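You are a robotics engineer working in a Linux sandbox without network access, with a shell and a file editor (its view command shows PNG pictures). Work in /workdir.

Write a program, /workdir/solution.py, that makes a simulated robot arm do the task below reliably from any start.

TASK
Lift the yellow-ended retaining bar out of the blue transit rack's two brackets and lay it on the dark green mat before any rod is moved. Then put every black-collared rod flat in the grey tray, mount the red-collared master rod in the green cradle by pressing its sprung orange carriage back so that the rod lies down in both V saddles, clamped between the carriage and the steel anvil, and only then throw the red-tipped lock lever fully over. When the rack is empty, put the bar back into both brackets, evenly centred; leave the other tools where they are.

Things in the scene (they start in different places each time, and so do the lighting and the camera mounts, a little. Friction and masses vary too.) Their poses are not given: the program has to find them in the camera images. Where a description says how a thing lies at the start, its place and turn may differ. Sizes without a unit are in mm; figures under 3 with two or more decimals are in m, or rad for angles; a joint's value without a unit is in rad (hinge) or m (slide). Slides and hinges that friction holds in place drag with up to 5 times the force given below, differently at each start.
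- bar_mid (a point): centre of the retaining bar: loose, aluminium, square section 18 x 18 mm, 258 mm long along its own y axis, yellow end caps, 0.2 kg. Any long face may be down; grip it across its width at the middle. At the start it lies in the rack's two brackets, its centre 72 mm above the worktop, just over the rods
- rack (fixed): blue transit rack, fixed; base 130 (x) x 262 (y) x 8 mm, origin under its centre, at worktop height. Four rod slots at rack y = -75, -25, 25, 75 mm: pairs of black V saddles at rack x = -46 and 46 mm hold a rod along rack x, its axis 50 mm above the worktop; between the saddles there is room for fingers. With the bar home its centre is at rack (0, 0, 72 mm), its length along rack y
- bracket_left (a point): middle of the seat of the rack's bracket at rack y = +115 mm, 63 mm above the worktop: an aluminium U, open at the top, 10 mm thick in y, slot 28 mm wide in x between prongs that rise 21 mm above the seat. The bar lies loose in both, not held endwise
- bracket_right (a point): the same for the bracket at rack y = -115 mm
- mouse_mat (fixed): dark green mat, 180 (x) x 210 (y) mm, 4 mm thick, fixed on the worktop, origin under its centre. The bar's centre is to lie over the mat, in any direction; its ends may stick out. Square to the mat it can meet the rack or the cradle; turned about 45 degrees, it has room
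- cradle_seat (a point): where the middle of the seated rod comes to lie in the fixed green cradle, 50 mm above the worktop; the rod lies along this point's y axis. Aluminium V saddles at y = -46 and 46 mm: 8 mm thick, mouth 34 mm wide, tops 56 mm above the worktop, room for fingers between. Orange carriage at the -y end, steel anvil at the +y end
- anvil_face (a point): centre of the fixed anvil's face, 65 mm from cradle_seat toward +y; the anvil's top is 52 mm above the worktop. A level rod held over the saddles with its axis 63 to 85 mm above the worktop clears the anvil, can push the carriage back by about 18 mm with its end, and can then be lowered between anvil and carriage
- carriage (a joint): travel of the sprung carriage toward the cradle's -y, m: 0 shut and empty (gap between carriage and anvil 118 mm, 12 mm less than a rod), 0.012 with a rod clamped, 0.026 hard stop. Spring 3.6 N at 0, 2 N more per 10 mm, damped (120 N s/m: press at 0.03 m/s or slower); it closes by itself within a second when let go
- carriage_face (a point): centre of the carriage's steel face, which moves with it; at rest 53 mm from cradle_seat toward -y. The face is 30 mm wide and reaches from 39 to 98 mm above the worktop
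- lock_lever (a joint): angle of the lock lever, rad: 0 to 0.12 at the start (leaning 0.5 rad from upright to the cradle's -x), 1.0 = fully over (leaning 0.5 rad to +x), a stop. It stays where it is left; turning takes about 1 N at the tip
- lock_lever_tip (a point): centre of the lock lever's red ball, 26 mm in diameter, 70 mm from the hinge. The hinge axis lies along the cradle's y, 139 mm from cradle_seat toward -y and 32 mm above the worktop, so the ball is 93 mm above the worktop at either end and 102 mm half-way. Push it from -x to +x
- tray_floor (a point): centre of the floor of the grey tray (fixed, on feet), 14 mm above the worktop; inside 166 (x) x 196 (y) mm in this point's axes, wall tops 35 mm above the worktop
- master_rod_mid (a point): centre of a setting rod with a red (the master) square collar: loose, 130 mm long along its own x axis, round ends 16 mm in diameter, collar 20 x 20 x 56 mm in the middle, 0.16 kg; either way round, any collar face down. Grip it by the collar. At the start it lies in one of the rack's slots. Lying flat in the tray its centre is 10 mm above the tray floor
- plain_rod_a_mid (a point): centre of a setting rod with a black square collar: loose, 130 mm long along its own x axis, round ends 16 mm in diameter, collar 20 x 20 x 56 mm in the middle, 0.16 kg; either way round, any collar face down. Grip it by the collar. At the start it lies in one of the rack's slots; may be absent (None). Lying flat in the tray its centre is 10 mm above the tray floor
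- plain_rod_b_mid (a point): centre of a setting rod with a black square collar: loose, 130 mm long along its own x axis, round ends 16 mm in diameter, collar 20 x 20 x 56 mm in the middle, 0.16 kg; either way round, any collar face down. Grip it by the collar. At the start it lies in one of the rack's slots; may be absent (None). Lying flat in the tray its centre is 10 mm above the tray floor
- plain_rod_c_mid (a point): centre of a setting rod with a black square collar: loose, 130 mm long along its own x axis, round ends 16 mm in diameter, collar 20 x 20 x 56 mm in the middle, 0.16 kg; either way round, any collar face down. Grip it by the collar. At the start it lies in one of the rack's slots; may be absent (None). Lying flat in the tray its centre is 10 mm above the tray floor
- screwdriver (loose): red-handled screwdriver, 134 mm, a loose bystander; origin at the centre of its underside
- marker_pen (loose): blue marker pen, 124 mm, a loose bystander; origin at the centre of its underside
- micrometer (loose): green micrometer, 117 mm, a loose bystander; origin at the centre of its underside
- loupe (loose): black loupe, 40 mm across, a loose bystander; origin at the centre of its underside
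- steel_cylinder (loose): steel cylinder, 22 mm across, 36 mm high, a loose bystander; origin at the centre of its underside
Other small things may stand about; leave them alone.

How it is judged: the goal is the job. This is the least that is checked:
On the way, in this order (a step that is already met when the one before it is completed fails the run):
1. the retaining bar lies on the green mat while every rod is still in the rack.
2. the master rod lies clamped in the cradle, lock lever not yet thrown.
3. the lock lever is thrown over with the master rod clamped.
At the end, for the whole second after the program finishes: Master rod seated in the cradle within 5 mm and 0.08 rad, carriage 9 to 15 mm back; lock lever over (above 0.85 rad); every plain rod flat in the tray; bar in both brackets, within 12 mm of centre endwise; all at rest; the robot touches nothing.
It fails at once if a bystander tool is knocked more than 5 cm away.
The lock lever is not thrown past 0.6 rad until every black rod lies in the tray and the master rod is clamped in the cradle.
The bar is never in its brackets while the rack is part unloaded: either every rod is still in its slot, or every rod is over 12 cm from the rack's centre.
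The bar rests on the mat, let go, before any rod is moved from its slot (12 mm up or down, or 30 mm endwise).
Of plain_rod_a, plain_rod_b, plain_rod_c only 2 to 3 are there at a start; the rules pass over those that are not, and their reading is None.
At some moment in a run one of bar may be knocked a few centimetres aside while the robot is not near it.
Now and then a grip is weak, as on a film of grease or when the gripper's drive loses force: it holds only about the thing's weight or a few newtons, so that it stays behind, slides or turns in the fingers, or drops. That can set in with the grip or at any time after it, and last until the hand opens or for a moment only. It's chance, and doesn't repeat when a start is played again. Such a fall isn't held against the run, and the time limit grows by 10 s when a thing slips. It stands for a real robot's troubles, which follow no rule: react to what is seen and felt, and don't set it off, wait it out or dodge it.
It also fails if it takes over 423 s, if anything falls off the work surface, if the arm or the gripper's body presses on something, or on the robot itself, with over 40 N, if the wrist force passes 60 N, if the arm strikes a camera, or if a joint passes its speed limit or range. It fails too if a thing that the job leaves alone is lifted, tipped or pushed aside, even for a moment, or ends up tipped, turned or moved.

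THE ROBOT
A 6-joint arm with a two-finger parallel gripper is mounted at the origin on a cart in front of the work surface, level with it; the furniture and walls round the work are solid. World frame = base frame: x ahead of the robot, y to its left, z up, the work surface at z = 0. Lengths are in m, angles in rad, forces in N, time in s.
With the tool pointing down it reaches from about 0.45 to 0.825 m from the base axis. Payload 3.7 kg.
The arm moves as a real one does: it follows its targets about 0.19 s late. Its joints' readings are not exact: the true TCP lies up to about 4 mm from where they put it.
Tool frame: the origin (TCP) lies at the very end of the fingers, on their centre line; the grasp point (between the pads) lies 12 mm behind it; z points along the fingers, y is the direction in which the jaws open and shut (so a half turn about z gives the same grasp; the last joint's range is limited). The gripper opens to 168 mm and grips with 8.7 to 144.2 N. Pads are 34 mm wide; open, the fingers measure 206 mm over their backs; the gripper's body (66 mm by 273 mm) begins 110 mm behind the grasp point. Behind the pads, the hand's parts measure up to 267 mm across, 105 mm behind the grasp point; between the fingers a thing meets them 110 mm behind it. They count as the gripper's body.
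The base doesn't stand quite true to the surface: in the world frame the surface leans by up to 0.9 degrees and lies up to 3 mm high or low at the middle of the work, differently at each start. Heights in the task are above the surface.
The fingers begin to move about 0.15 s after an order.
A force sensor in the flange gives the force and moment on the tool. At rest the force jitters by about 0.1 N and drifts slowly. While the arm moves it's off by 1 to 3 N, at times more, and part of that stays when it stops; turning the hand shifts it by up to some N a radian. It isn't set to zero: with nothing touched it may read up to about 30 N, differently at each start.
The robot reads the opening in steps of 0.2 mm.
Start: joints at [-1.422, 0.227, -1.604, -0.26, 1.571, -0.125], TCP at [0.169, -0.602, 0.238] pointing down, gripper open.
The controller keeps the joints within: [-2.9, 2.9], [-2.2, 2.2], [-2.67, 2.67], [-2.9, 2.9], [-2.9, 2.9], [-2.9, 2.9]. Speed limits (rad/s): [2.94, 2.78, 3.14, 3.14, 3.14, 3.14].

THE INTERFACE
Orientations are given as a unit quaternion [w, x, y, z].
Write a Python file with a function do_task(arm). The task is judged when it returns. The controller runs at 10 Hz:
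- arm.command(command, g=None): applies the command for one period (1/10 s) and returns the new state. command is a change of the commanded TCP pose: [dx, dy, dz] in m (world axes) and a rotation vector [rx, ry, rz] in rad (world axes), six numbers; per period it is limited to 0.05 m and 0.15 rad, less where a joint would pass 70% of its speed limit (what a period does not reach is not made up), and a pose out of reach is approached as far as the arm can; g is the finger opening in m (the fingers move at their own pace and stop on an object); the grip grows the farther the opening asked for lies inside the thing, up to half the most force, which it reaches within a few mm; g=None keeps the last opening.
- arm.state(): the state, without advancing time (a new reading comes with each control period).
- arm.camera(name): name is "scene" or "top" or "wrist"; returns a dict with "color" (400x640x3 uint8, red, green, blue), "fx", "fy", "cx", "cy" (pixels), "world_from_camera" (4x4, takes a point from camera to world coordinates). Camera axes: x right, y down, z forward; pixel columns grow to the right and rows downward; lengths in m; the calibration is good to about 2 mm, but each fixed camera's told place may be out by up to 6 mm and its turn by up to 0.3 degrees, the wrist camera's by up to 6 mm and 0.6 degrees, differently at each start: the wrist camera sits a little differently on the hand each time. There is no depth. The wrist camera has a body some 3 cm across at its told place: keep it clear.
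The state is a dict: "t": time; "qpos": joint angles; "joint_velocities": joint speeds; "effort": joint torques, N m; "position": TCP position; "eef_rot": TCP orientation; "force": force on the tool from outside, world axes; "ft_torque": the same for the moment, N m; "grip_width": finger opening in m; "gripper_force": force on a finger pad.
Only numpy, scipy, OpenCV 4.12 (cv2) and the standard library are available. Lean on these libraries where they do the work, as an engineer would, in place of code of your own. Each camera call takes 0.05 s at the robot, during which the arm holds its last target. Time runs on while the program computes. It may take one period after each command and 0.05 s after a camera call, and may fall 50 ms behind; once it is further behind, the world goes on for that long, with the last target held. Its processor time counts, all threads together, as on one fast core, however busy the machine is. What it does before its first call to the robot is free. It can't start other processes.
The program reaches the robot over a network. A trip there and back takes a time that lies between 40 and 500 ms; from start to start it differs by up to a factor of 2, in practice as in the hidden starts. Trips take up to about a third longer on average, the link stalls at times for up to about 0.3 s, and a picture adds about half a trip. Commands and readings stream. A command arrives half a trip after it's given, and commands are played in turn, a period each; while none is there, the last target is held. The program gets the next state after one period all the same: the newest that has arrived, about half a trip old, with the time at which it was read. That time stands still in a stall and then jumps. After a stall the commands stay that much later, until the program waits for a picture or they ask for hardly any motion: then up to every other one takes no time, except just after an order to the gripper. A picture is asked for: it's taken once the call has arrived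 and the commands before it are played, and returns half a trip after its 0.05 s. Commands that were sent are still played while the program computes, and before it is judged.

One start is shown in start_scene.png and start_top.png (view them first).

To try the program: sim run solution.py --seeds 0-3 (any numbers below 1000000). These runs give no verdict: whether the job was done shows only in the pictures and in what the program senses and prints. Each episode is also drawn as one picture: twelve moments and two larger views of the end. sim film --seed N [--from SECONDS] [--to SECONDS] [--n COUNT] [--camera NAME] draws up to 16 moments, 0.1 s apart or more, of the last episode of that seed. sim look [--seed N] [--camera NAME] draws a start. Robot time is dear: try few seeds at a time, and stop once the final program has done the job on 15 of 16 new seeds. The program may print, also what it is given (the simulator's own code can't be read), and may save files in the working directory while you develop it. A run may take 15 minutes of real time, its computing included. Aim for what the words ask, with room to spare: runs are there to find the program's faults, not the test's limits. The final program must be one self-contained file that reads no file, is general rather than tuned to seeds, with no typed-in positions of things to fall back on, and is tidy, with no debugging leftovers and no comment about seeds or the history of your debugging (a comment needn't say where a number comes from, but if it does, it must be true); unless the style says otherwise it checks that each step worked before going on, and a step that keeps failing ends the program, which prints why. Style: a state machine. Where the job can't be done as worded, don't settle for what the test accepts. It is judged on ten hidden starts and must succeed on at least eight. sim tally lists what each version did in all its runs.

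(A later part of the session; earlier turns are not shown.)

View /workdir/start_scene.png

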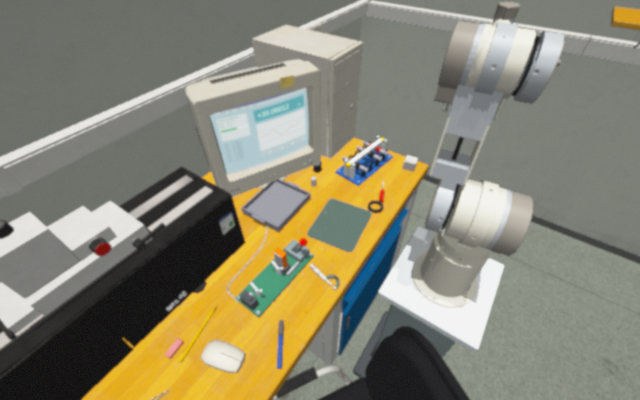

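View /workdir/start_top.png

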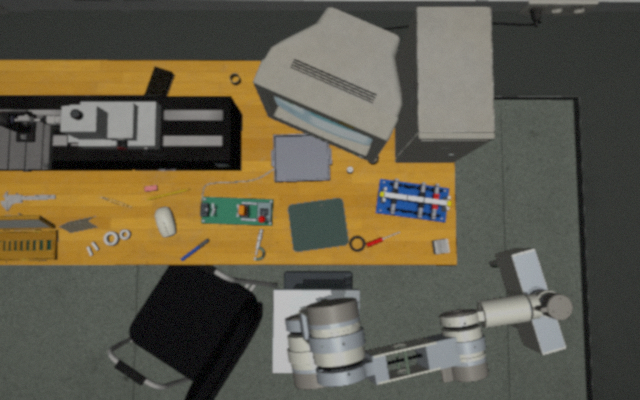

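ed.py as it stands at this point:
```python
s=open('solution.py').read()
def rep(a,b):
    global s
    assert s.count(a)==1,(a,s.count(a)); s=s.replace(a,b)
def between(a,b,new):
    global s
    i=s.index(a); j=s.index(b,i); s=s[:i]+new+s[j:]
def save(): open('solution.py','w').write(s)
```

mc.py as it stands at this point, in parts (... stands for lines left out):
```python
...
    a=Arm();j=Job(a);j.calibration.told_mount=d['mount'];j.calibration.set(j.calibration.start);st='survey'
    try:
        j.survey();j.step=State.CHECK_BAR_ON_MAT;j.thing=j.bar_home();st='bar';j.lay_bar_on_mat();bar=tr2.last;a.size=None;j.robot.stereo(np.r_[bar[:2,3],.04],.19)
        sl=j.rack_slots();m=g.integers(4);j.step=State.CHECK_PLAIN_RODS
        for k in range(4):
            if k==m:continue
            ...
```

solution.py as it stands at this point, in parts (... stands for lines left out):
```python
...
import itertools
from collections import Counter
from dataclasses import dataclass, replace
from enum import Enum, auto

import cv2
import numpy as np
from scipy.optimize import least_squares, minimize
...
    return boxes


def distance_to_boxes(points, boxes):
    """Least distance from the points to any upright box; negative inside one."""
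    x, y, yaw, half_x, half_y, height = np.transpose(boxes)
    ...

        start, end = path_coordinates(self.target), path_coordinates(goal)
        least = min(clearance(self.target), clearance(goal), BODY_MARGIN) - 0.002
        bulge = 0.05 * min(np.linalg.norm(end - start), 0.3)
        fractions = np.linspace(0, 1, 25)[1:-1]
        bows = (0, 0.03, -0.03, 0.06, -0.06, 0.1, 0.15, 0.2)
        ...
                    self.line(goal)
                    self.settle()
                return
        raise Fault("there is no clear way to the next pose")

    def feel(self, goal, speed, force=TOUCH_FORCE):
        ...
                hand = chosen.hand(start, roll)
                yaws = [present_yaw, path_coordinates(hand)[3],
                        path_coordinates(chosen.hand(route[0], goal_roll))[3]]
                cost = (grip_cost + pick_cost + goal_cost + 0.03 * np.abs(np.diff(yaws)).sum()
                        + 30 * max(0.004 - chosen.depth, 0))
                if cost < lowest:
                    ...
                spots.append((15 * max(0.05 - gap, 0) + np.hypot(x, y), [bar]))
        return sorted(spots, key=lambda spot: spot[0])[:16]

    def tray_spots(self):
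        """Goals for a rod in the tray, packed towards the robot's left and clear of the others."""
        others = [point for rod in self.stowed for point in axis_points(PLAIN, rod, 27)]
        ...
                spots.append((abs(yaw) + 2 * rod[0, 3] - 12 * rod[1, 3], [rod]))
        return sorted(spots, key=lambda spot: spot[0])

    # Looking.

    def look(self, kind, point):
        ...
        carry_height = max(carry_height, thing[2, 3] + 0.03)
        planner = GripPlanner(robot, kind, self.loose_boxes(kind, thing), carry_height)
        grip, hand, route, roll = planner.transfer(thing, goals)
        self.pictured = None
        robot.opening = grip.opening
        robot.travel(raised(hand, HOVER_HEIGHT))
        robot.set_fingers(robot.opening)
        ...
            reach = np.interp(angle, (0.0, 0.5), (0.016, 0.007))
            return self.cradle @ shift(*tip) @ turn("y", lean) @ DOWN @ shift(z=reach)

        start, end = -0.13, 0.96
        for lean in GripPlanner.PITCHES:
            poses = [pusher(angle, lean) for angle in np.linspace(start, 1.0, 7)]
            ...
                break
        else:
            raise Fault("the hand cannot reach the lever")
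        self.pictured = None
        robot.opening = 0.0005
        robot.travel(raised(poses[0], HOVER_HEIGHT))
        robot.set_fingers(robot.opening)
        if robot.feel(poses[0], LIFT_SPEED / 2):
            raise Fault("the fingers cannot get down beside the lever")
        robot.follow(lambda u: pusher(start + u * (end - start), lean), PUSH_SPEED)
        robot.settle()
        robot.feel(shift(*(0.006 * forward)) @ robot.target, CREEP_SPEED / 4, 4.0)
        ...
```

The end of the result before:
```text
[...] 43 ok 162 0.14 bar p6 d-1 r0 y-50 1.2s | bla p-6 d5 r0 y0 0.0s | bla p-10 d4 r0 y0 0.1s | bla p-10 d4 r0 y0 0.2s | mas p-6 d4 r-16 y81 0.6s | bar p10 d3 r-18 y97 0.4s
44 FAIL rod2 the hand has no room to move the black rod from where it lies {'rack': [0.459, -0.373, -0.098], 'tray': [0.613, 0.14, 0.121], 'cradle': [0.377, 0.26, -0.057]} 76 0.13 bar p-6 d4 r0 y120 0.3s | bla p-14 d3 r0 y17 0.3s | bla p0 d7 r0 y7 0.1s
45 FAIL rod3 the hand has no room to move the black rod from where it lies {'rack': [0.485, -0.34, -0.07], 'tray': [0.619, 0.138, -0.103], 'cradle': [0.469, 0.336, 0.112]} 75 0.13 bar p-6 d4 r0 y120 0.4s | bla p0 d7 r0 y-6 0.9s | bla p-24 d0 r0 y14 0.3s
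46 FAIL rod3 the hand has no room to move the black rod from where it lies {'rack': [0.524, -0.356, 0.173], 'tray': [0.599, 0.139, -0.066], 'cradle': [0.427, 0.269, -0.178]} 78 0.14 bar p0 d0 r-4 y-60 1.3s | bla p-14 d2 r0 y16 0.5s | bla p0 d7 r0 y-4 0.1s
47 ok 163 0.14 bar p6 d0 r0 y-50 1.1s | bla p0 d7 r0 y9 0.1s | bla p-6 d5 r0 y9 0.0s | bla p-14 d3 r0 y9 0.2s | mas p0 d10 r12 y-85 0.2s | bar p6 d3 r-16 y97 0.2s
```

```bash
cd /workdir; python3 - <<'E'
from ed import *
between('        bulge = 0.05','        raise Fault("there is no clear way','''        size = min(np.linalg.norm(end - start), 0.3)
        fractions = np.linspace(0, 1, 25)[1:-1]
        bows = (0, 0.03, -0.03, 0.06, -0.06, 0.1, 0.15, 0.2)
        shapes = sorted(itertools.product(bows, bows, (0, 0.05), (0, 0.1)), key=np.linalg.norm)
        for berth, (first, second, lift, late) in itertools.product((0.05, 0.01), shapes):
            def curve(u):
                turned = u * u * (3 - 2 * u) if late else u
                bow = 3 * u * (1 - u) * np.array([-first * (1 - u) - second * u, 0, lift, 0, 0, 0])
                return path_pose(start + np.repeat([u, turned], 3) * (end - start) + bow)

            poses = map(curve, fractions)
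            if all(reachable(pose) and clearance(pose) > least + berth * size * np.sin(np.pi * u)
                   for u, pose in zip(fractions, poses)):
                self.follow(curve, TRAVEL_SPEED)
                if not self.settle():
                    self.resync()
                    self.line(goal)
                    self.settle()
                return
''')
rep('0.03 * np.abs(np.diff(yaws))','0.08 * np.abs(np.diff(yaws))')
between('    def tray_spots','    # Looking.','''    @cached_property
    def tray_places(self):
        """(cost, pose) of the places in the empty tray where the hand can lay a rod."""
        finger_back = (PLAIN.width + NARROW_PLAY) / 2 + FINGER_THICKNESS
        outline = [*itertools.product((-0.068, 0.068), (-0.011, 0.011), [0]),
                   *itertools.product((-0.022, 0.022), (-finger_back, finger_back), [0])]
        places = []
        for along, across, yaw in itertools.product((-0.008, 0.008), np.linspace(-0.06, 0.06, 25),
                                                    np.radians(range(-20, 111, 10))):
            local = turn("z", yaw) @ shift(along, across, TRAY_FLOOR + PLAIN.width / 2)
            if np.any(np.abs(transform(local, outline)[:, :2]) > TRAY_HALF_INSIDE - 0.004):
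                continue
            rod = self.tray @ local
            for pitch in np.radians([0, -6, -10, -14, -18]):
                if self.robot.can_take(Grip(PLAIN, pitch, depth=0.007).hand(rod)):
                    places.append((abs(pitch) + 0.3 * abs(yaw), rod))
                    break
        return places

    def tray_spots(self):
        """Free goals for a rod in the tray, cheaper the more room they leave for the rest."""
        places = [(cost, rod) for cost, rod in self.tray_places
                  if leave_finger_room([rod], self.stowed).all()]
        if not places:
            return []
        costs, rods = zip(*places)
        apart = leave_finger_room(rods, rods).astype(float)
        ways_on = {2: (apart @ apart * apart).sum(axis=1), 1: apart.sum(axis=1)}.get(
            self.plain_count - len(self.stowed) - 1, np.ones(len(rods)))
        costs = np.array(costs) - 0.15 * np.log(ways_on + 1e-4)
        return [(costs[i], [rods[i]]) for i in np.argsort(costs)[:60]]

''')
rep('''def distance_to_boxes(''','''def leave_finger_room(rods, others):
    """Table of whether each rod can be laid by the hand with each of the others lying there."""
    points = np.reshape([axis_points(PLAIN, other, 14) for other in others], (-1, 14, 3))
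    along, across, _ = np.abs([transform(np.linalg.inv(rod), points) for rod in rods]).transpose(3, 0, 1, 2)
    return np.all(((along > 0.08) | (across > 0.024)) & ((along > 0.03) | (across > 0.0448)), axis=-1)


def distance_to_boxes(''')
rep('from enum import Enum, auto\n','from enum import Enum, auto\nfrom functools import cached_property\n')
between('        start, end = -0.13','        self.pictured = None\n        robot.opening = 0.0005','''        def stroke(u):
            return pusher(-0.13 + 1.09 * u, np.interp(u, (0, 1), leans))

        for leans in sorted(itertools.product(GripPlanner.PITCHES, repeat=2), key=np.linalg.norm):
            poses = [stroke(u) for u in np.linspace(0, 1.05, 7)]
            if robot.can_take(*poses, *(raised(pose, HOVER_HEIGHT) for pose in poses)):
                break
        else:
            raise Fault("the hand cannot reach the lever")
''')
rep('robot.follow(lambda u: pusher(start + u * (end - start), lean), PUSH_SPEED)','robot.follow(stroke, PUSH_SPEED)')
save()
E
sed -i 's/sl=j.rack_slots();/j.plain_count=3;t0=time.process_time();n=len(j.tray_places);j.tray_spots();info.append(f"[{n} {time.process_time()-t0:.1f}s]");sl=j.rack_slots();/' mc.py
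export OMP_NUM_THREADS=1; for k in 0 1 2 3; do python3 mc.py $((k*25)) $((k*25+25)) > mc$k.txt 2>&1 & done; wait; cat mc0.txt; grep -h FAIL mc[123].txt; cat mc?.txt | grep -c ok
```

```text
0 FAIL rod3 the hand has no room to move the black rod from where it lies {'rack': [0.509, -0.282, 0.18], 'tray': [0.645, 0.13, -0.05], 'cradle': [0.378, 0.314, 0.067]} 73 0.14 bar p0 d3 r-4 y-60 0.8s | [86 0.3s] | bla p-10 d4 r0 y7 0.1s | bla p-14 d3 r0 y-3 0.0s
1 FAIL rod3 the hand has no room to move the black rod from where it lies {'rack': [0.444, -0.335, 0.095], 'tray': [0.645, 0.096, -0.112], 'cradle': [0.404, 0.271, -0.038]} 74 0.14 bar p6 d4 r0 y-60 0.4s | [114 0.3s] | bla p-10 d4 r0 y4 0.0s | bla p-14 d3 r0 y-6 0.0s
2 ok 154 0.14 bar p6 d4 r0 y-60 0.4s | [325 0.3s] | bla p0 d7 r0 y-4 0.1s | bla p0 d7 r0 y-4 0.0s | bla p-6 d5 r0 y16 0.2s | mas p0 d10 r0 y87 0.0s | bar p0 d5 r2 y-82 0.1s
3 ok 156 0.14 bar p0 d4 r-4 y-60 0.6s | [110 0.3s] | bla p-6 d5 r0 y28 0.1s | bla p-6 d5 r0 y8 0.0s | bla p-14 d3 r0 y8 0.0s | mas p-6 d10 r0 y-81 0.2s | bar p0 d2 r12 y-84 0.2s
4 ok 154 0.14 bar p0 d0 r-4 y-60 1.3s | [204 0.3s] | bla p-6 d5 r0 y9 0.1s | bla p0 d7 r0 y9 0.0s | bla p-10 d4 r0 y9 0.0s | mas p-10 d10 r0 y88 0.2s | bar p0 d5 r20 y-81 0.3s
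5 ok 154 0.14 bar p6 d-2 r0 y-60 1.4s | [288 0.2s] | bla p-6 d5 r0 y-9 0.1s | bla p-10 d4 r0 y-9 0.0s | bla p-14 d3 r0 y11 0.0s | mas p-10 d10 r0 y-84 0.2s | bar p0 d6 r22 y-89 0.3s
6 ok 159 0.14 bar p-6 d4 r0 y120 0.5s | [162 0.3s] | bla p-6 d5 r0 y3 0.1s | bla p-6 d5 r0 y3 0.0s | bla p-10 d4 r0 y-7 0.2s | mas p0 d10 r0 y-85 0.0s | bar p0 d6 r8 y-98 0.1s
7 ok 160 0.14 bar p0 d2 r4 y120 1.1s | [166 0.3s] | bla p-10 d4 r0 y-4 0.2s | bla p-6 d5 r0 y-4 0.0s | bla p-6 d5 r0 y-4 0.2s | mas p-6 d10 r0 y-80 0.0s | bar p6 d3 r16 y-100 0.3s
8 ok 156 0.15 bar p-6 d4 r0 y120 0.4s | [222 0.2s] | bla p0 d7 r0 y5 0.1s | bla p0 d7 r0 y25 0.0s | bla p-6 d5 r0 y5 0.0s | mas p0 d10 r0 y-81 0.1s | bar p0 d5 r0 y-99 0.0s
9 ok 157 0.14 bar p0 d2 r-4 y-60 1.1s | [317 0.2s] | bla p0 d7 r0 y-7 0.1s | bla p-6 d5 r0 y-7 0.0s | bla p-6 d5 r0 y-7 0.4s | mas p-6 d10 r0 y-80 0.1s | bar p0 d0 r16 y-80 0.6s
10 ok 152 0.14 bar p0 d1 r-4 y-60 1.2s | [275 0.2s] | bla p-6 d5 r0 y-8 0.1s | bla p0 d7 r0 y-8 0.0s | bla p-10 d4 r0 y-8 0.2s | mas p-10 d10 r-2 y85 0.1s | bar p0 d2 r18 y-83 0.5s
11 ok 154 0.14 bar p-6 d4 r0 y120 0.3s | [265 0.2s] | bla p0 d7 r0 y6 0.1s | bla p0 d7 r0 y6 0.0s | bla p0 d7 r0 y6 0.0s | mas p0 d10 r0 y-89 0.1s | bar p0 d5 r0 y-99 0.0s
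12 ok 153 0.14 bar p0 d4 r-4 y-60 0.4s | [306 0.2s] | bla p0 d7 r0 y-1 0.1s | bla p0 d7 r0 y-1 0.0s | bla p0 d7 r0 y-1 0.0s | mas p0 d10 r0 y95 0.2s | bar p0 d4 r4 y-81 0.1s
13 ok 155 0.15 bar p0 d2 r-4 y-60 1.0s | [234 0.2s] | bla p0 d7 r0 y5 0.1s | bla p-6 d5 r0 y5 0.0s | bla p-10 d4 r0 y5 0.2s | mas p-6 d10 r-14 y80 0.2s | bar p0 d5 r16 y-80 0.2s
14 ok 157 0.13 bar p0 d4 r4 y120 0.7s | [135 0.3s] | bla p-6 d5 r0 y3 0.1s | bla p-6 d5 r0 y3 0.0s | bla p-14 d3 r0 y-7 0.2s | mas p-6 d10 r0 y81 0.0s | bar p10 d3 r12 y-92 0.2s
15 ok 155 0.14 bar p0 d1 r-4 y-60 1.2s | [369 0.2s] | bla p-6 d5 r0 y-4 0.1s | bla p-10 d4 r0 y-4 0.0s | bla p0 d7 r0 y16 0.0s | mas p-10 d10 r0 y82 0.2s | bar p0 d2 r18 y-84 0.5s
16 ok 156 0.14 bar p6 d4 r0 y-60 0.5s | [298 0.2s] | bla p0 d7 r0 y-9 0.1s | bla p0 d7 r0 y-9 0.0s | bla p-6 d5 r0 y-9 0.4s | mas p0 d10 r-10 y93 0.2s | bar p0 d5 r8 y-80 0.1s
17 FAIL rod3 the hand has no room to move the black rod from where it lies {'rack': [0.52, -0.3, -0.081], 'tray': [0.6, 0.14, -0.111], 'cradle': [0.469, 0.309, -0.178]} 75 0.13 bar p0 d2 r4 y120 1.0s | [266 0.2s] | bla p-10 d4 r0 y-6 0.1s | bla p-6 d5 r0 y24 0.0s
18 FAIL master there is no clear way to the next pose {'rack': [0.522, -0.338, 0.015], 'tray': [0.593, 0.136, -0.15], 'cradle': [0.467, 0.281, -0.007]} 101 0.14 bar p0 d1 r-4 y-60 1.3s | [297 0.2s] | bla p-6 d5 r0 y-9 0.0s | bla p-6 d5 r0 y-9 0.0s | bla p-6 d5 r0 y21 0.1s | mas p0 d10 r-12 y90 0.3s
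19 ok 160 0.14 bar p-6 d0 r0 y120 1.2s | [176 0.2s] | bla p0 d7 r0 y4 0.1s | bla p-6 d5 r0 y4 0.0s | bla p-6 d5 r0 y4 0.0s | mas p-6 d10 r0 y81 0.2s | bar p14 d2 r16 y-93 0.4s
20 ok 157 0.14 bar p6 d4 r0 y-60 0.3s | [381 0.2s] | bla p0 d7 r0 y6 0.1s | bla p0 d7 r0 y6 0.0s | bla p0 d7 r0 y16 0.0s | mas p0 d5 r8 y-80 0.2s | bar p10 d3 r0 y-81 0.1s
21 ok 157 0.14 bar p0 d2 r4 y120 1.0s | [155 0.3s] | bla p0 d7 r0 y10 0.0s | bla p-6 d5 r0 y10 0.0s | bla p-10 d4 r0 y10 0.2s | mas p-10 d7 r0 y-81 0.2s | bar p0 d6 r16 y-98 0.2s
22 FAIL rod3 the hand has no room to move the black rod from where it lies {'rack': [0.502, -0.376, -0.173], 'tray': [0.644, 0.098, -0.143], 'cradle': [0.461, 0.344, -0.168]} 76 0.13 bar p-6 d3 r0 y120 0.5s | [115 0.3s] | bla p-6 d5 r0 y-8 0.2s | bla p-10 d4 r0 y-8 0.0s
23 ok 154 0.14 bar p6 d4 r0 y-60 0.4s | [147 0.3s] | bla p0 d7 r0 y-2 0.0s | bla p-6 d5 r0 y-2 0.0s | bla p-10 d4 r0 y-2 0.2s | mas p0 d10 r0 y-80 0.1s | bar p0 d6 r4 y-87 0.1s
24 ok 159 0.14 bar p-6 d4 r0 y120 0.3s | [82 0.3s] | bla p-10 d4 r0 y30 0.1s | bla p-10 d4 r0 y10 0.0s | bla p-14 d3 r0 y0 0.0s | mas p0 d10 r0 y-87 0.1s | bar p0 d5 r0 y-90 0.0s
31 FAIL rod1 there is no clear way to the next pose {'rack': [0.524, -0.303, 0.177], 'tray': [0.583, 0.126, 0.149], 'cradle': [0.418, 0.255, 0.01]} 59 0.14 bar p0 d0 r-4 y-60 1.3s | [384 0.2s] | bla p-6 d5 r0 y9 0.2s | bla p0 d7 r0 y9 0.0s
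34 FAIL rod3 the hand has no room to move the black rod from where it lies {'rack': [0.44, -0.361, -0.069], 'tray': [0.639, 0.136, -0.139], 'cradle': [0.423, 0.275, -0.18]} 76 0.13 bar p-6 d4 r0 y120 0.4s | [110 0.3s] | bla p-18 d2 r0 y12 0.2s | bla p-10 d4 r0 y-8 0.0s
45 FAIL rod3 the hand has no room to move the black rod from where it lies {'rack': [0.485, -0.34, -0.07], 'tray': [0.619, 0.138, -0.103], 'cradle': [0.469, 0.336, 0.112]} 75 0.13 bar p-6 d4 r0 y120 0.5s | [190 0.2s] | bla p0 d7 r0 y34 0.1s | bla p-14 d3 r0 y34 0.0s
58 FAIL rod2 the hand has no room to move the black rod from where it lies {'rack': [0.453, -0.312, 0.163], 'tray': [0.63, 0.111, -0.101], 'cradle': [0.449, 0.37, 0.168]} 73 0.14 bar p6 d4 r0 y-60 0.4s | [153 0.3s] | bla p-6 d5 r0 y4 0.1s | bla p-6 d5 r0 y-6 0.0s
65 FAIL rod3 the hand has no room to move the black rod from where it lies {'rack': [0.442, -0.297, 0.165], 'tray': [0.644, 0.138, -0.107], 'cradle': [0.431, 0.269, 0.004]} 73 0.14 bar p6 d4 r0 y-60 0.3s | [89 0.3s] | bla p-6 d5 r0 y-6 0.0s | bla p-6 d5 r0 y44 0.0s
71 FAIL rod2 the hand has no room to move the black rod from where it lies {'rack': [0.459, -0.269, 0.119], 'tray': [0.644, 0.114, -0.099], 'cradle': [0.462, 0.338, 0.074]} 72 0.14 bar p6 d4 r0 y-60 0.3s | [103 0.3s] | bla p-10 d4 r0 y4 0.1s | bla p-10 d4 r0 y4 0.0s
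76 FAIL rod3 the hand has no room to move the black rod from where it lies {'rack': [0.448, -0.341, 0.137], 'tray': [0.614, 0.14, -0.167], 'cradle': [0.446, 0.312, -0.155]} 74 0.14 bar p6 d4 r0 y-60 0.4s | [213 0.2s] | bla p0 d7 r0 y10 0.0s | bla p-6 d5 r0 y30 0.0s
81 FAIL rod3 the hand has no room to move the black rod from where it lies {'rack': [0.524, -0.26, 0.15], 'tray': [0.642, 0.125, -0.027], 'cradle': [0.465, 0.275, -0.164]} 72 0.13 bar p6 d-1 r0 y-60 1.3s | [95 0.3s] | bla p-10 d4 r0 y8 0.2s | bla p-14 d3 r0 y-2 0.0s
83 FAIL master there is no clear way to the next pose {'rack': [0.522, -0.288, 0.048], 'tray': [0.597, 0.073, 0.078], 'cradle': [0.429, 0.363, 0.176]} 98 0.14 bar p0 d1 r-4 y-60 1.3s | [264 0.2s] | bla p-6 d5 r0 y4 0.2s | bla p-6 d5 r0 y4 0.0s | bla p-10 d4 r0 y4 0.2s | mas p0 d10 r0 y-80 0.0s
86 FAIL rod3 the hand has no room to move the black rod from where it lies {'rack': [0.516, -0.296, -0.102], 'tray': [0.643, 0.088, -0.086], 'cradle': [0.415, 0.266, 0.111]} 74 0.13 bar p-6 d1 r0 y120 0.9s | [119 0.3s] | bla p-6 d5 r0 y-5 0.0s | bla p-10 d4 r0 y-5 0.1s
87 FAIL rod3 the hand has no room to move the black rod from where it lies {'rack': [0.453, -0.284, 0.011], 'tray': [0.632, 0.14, -0.081], 'cradle': [0.449, 0.258, -0.153]} 73 0.14 bar p6 d4 r0 y-60 0.3s | [140 0.3s] | bla p-6 d5 r0 y35 0.0s | bla p0 d7 r0 y-5 0.0s
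89 FAIL rod2 the hand has no room to move the black rod from where it lies {'rack': [0.525, -0.296, 0.141], 'tray': [0.642, 0.116, -0.021], 'cradle': [0.45, 0.309, -0.086]} 73 0.14 bar p0 d0 r-4 y-60 1.2s | [97 0.3s] | bla p-10 d4 r0 y9 0.2s | bla p-14 d3 r0 y-1 0.0s
92 FAIL rod3 the hand has no room to move the black rod from where it lies {'rack': [0.522, -0.318, -0.178], 'tray': [0.644, 0.139, -0.041], 'cradle': [0.426, 0.294, 0.174]} 75 0.13 bar p-6 d-1 r0 y120 1.3s | [82 0.3s] | bla p-18 d2 r0 y18 0.1s | bla p-10 d4 r0 y-2 0.0s
96 FAIL rod3 the hand has no room to move the black rod from where it lies {'rack': [0.486, -0.332, -0.173], 'tray': [0.638, 0.131, -0.138], 'cradle': [0.454, 0.304, 0.179]} 75 0.13 bar p-6 d4 r0 y120 0.5s | [111 0.3s] | bla p-10 d4 r0 y12 0.1s | bla p-10 d4 r0 y-8 0.0s
81
```

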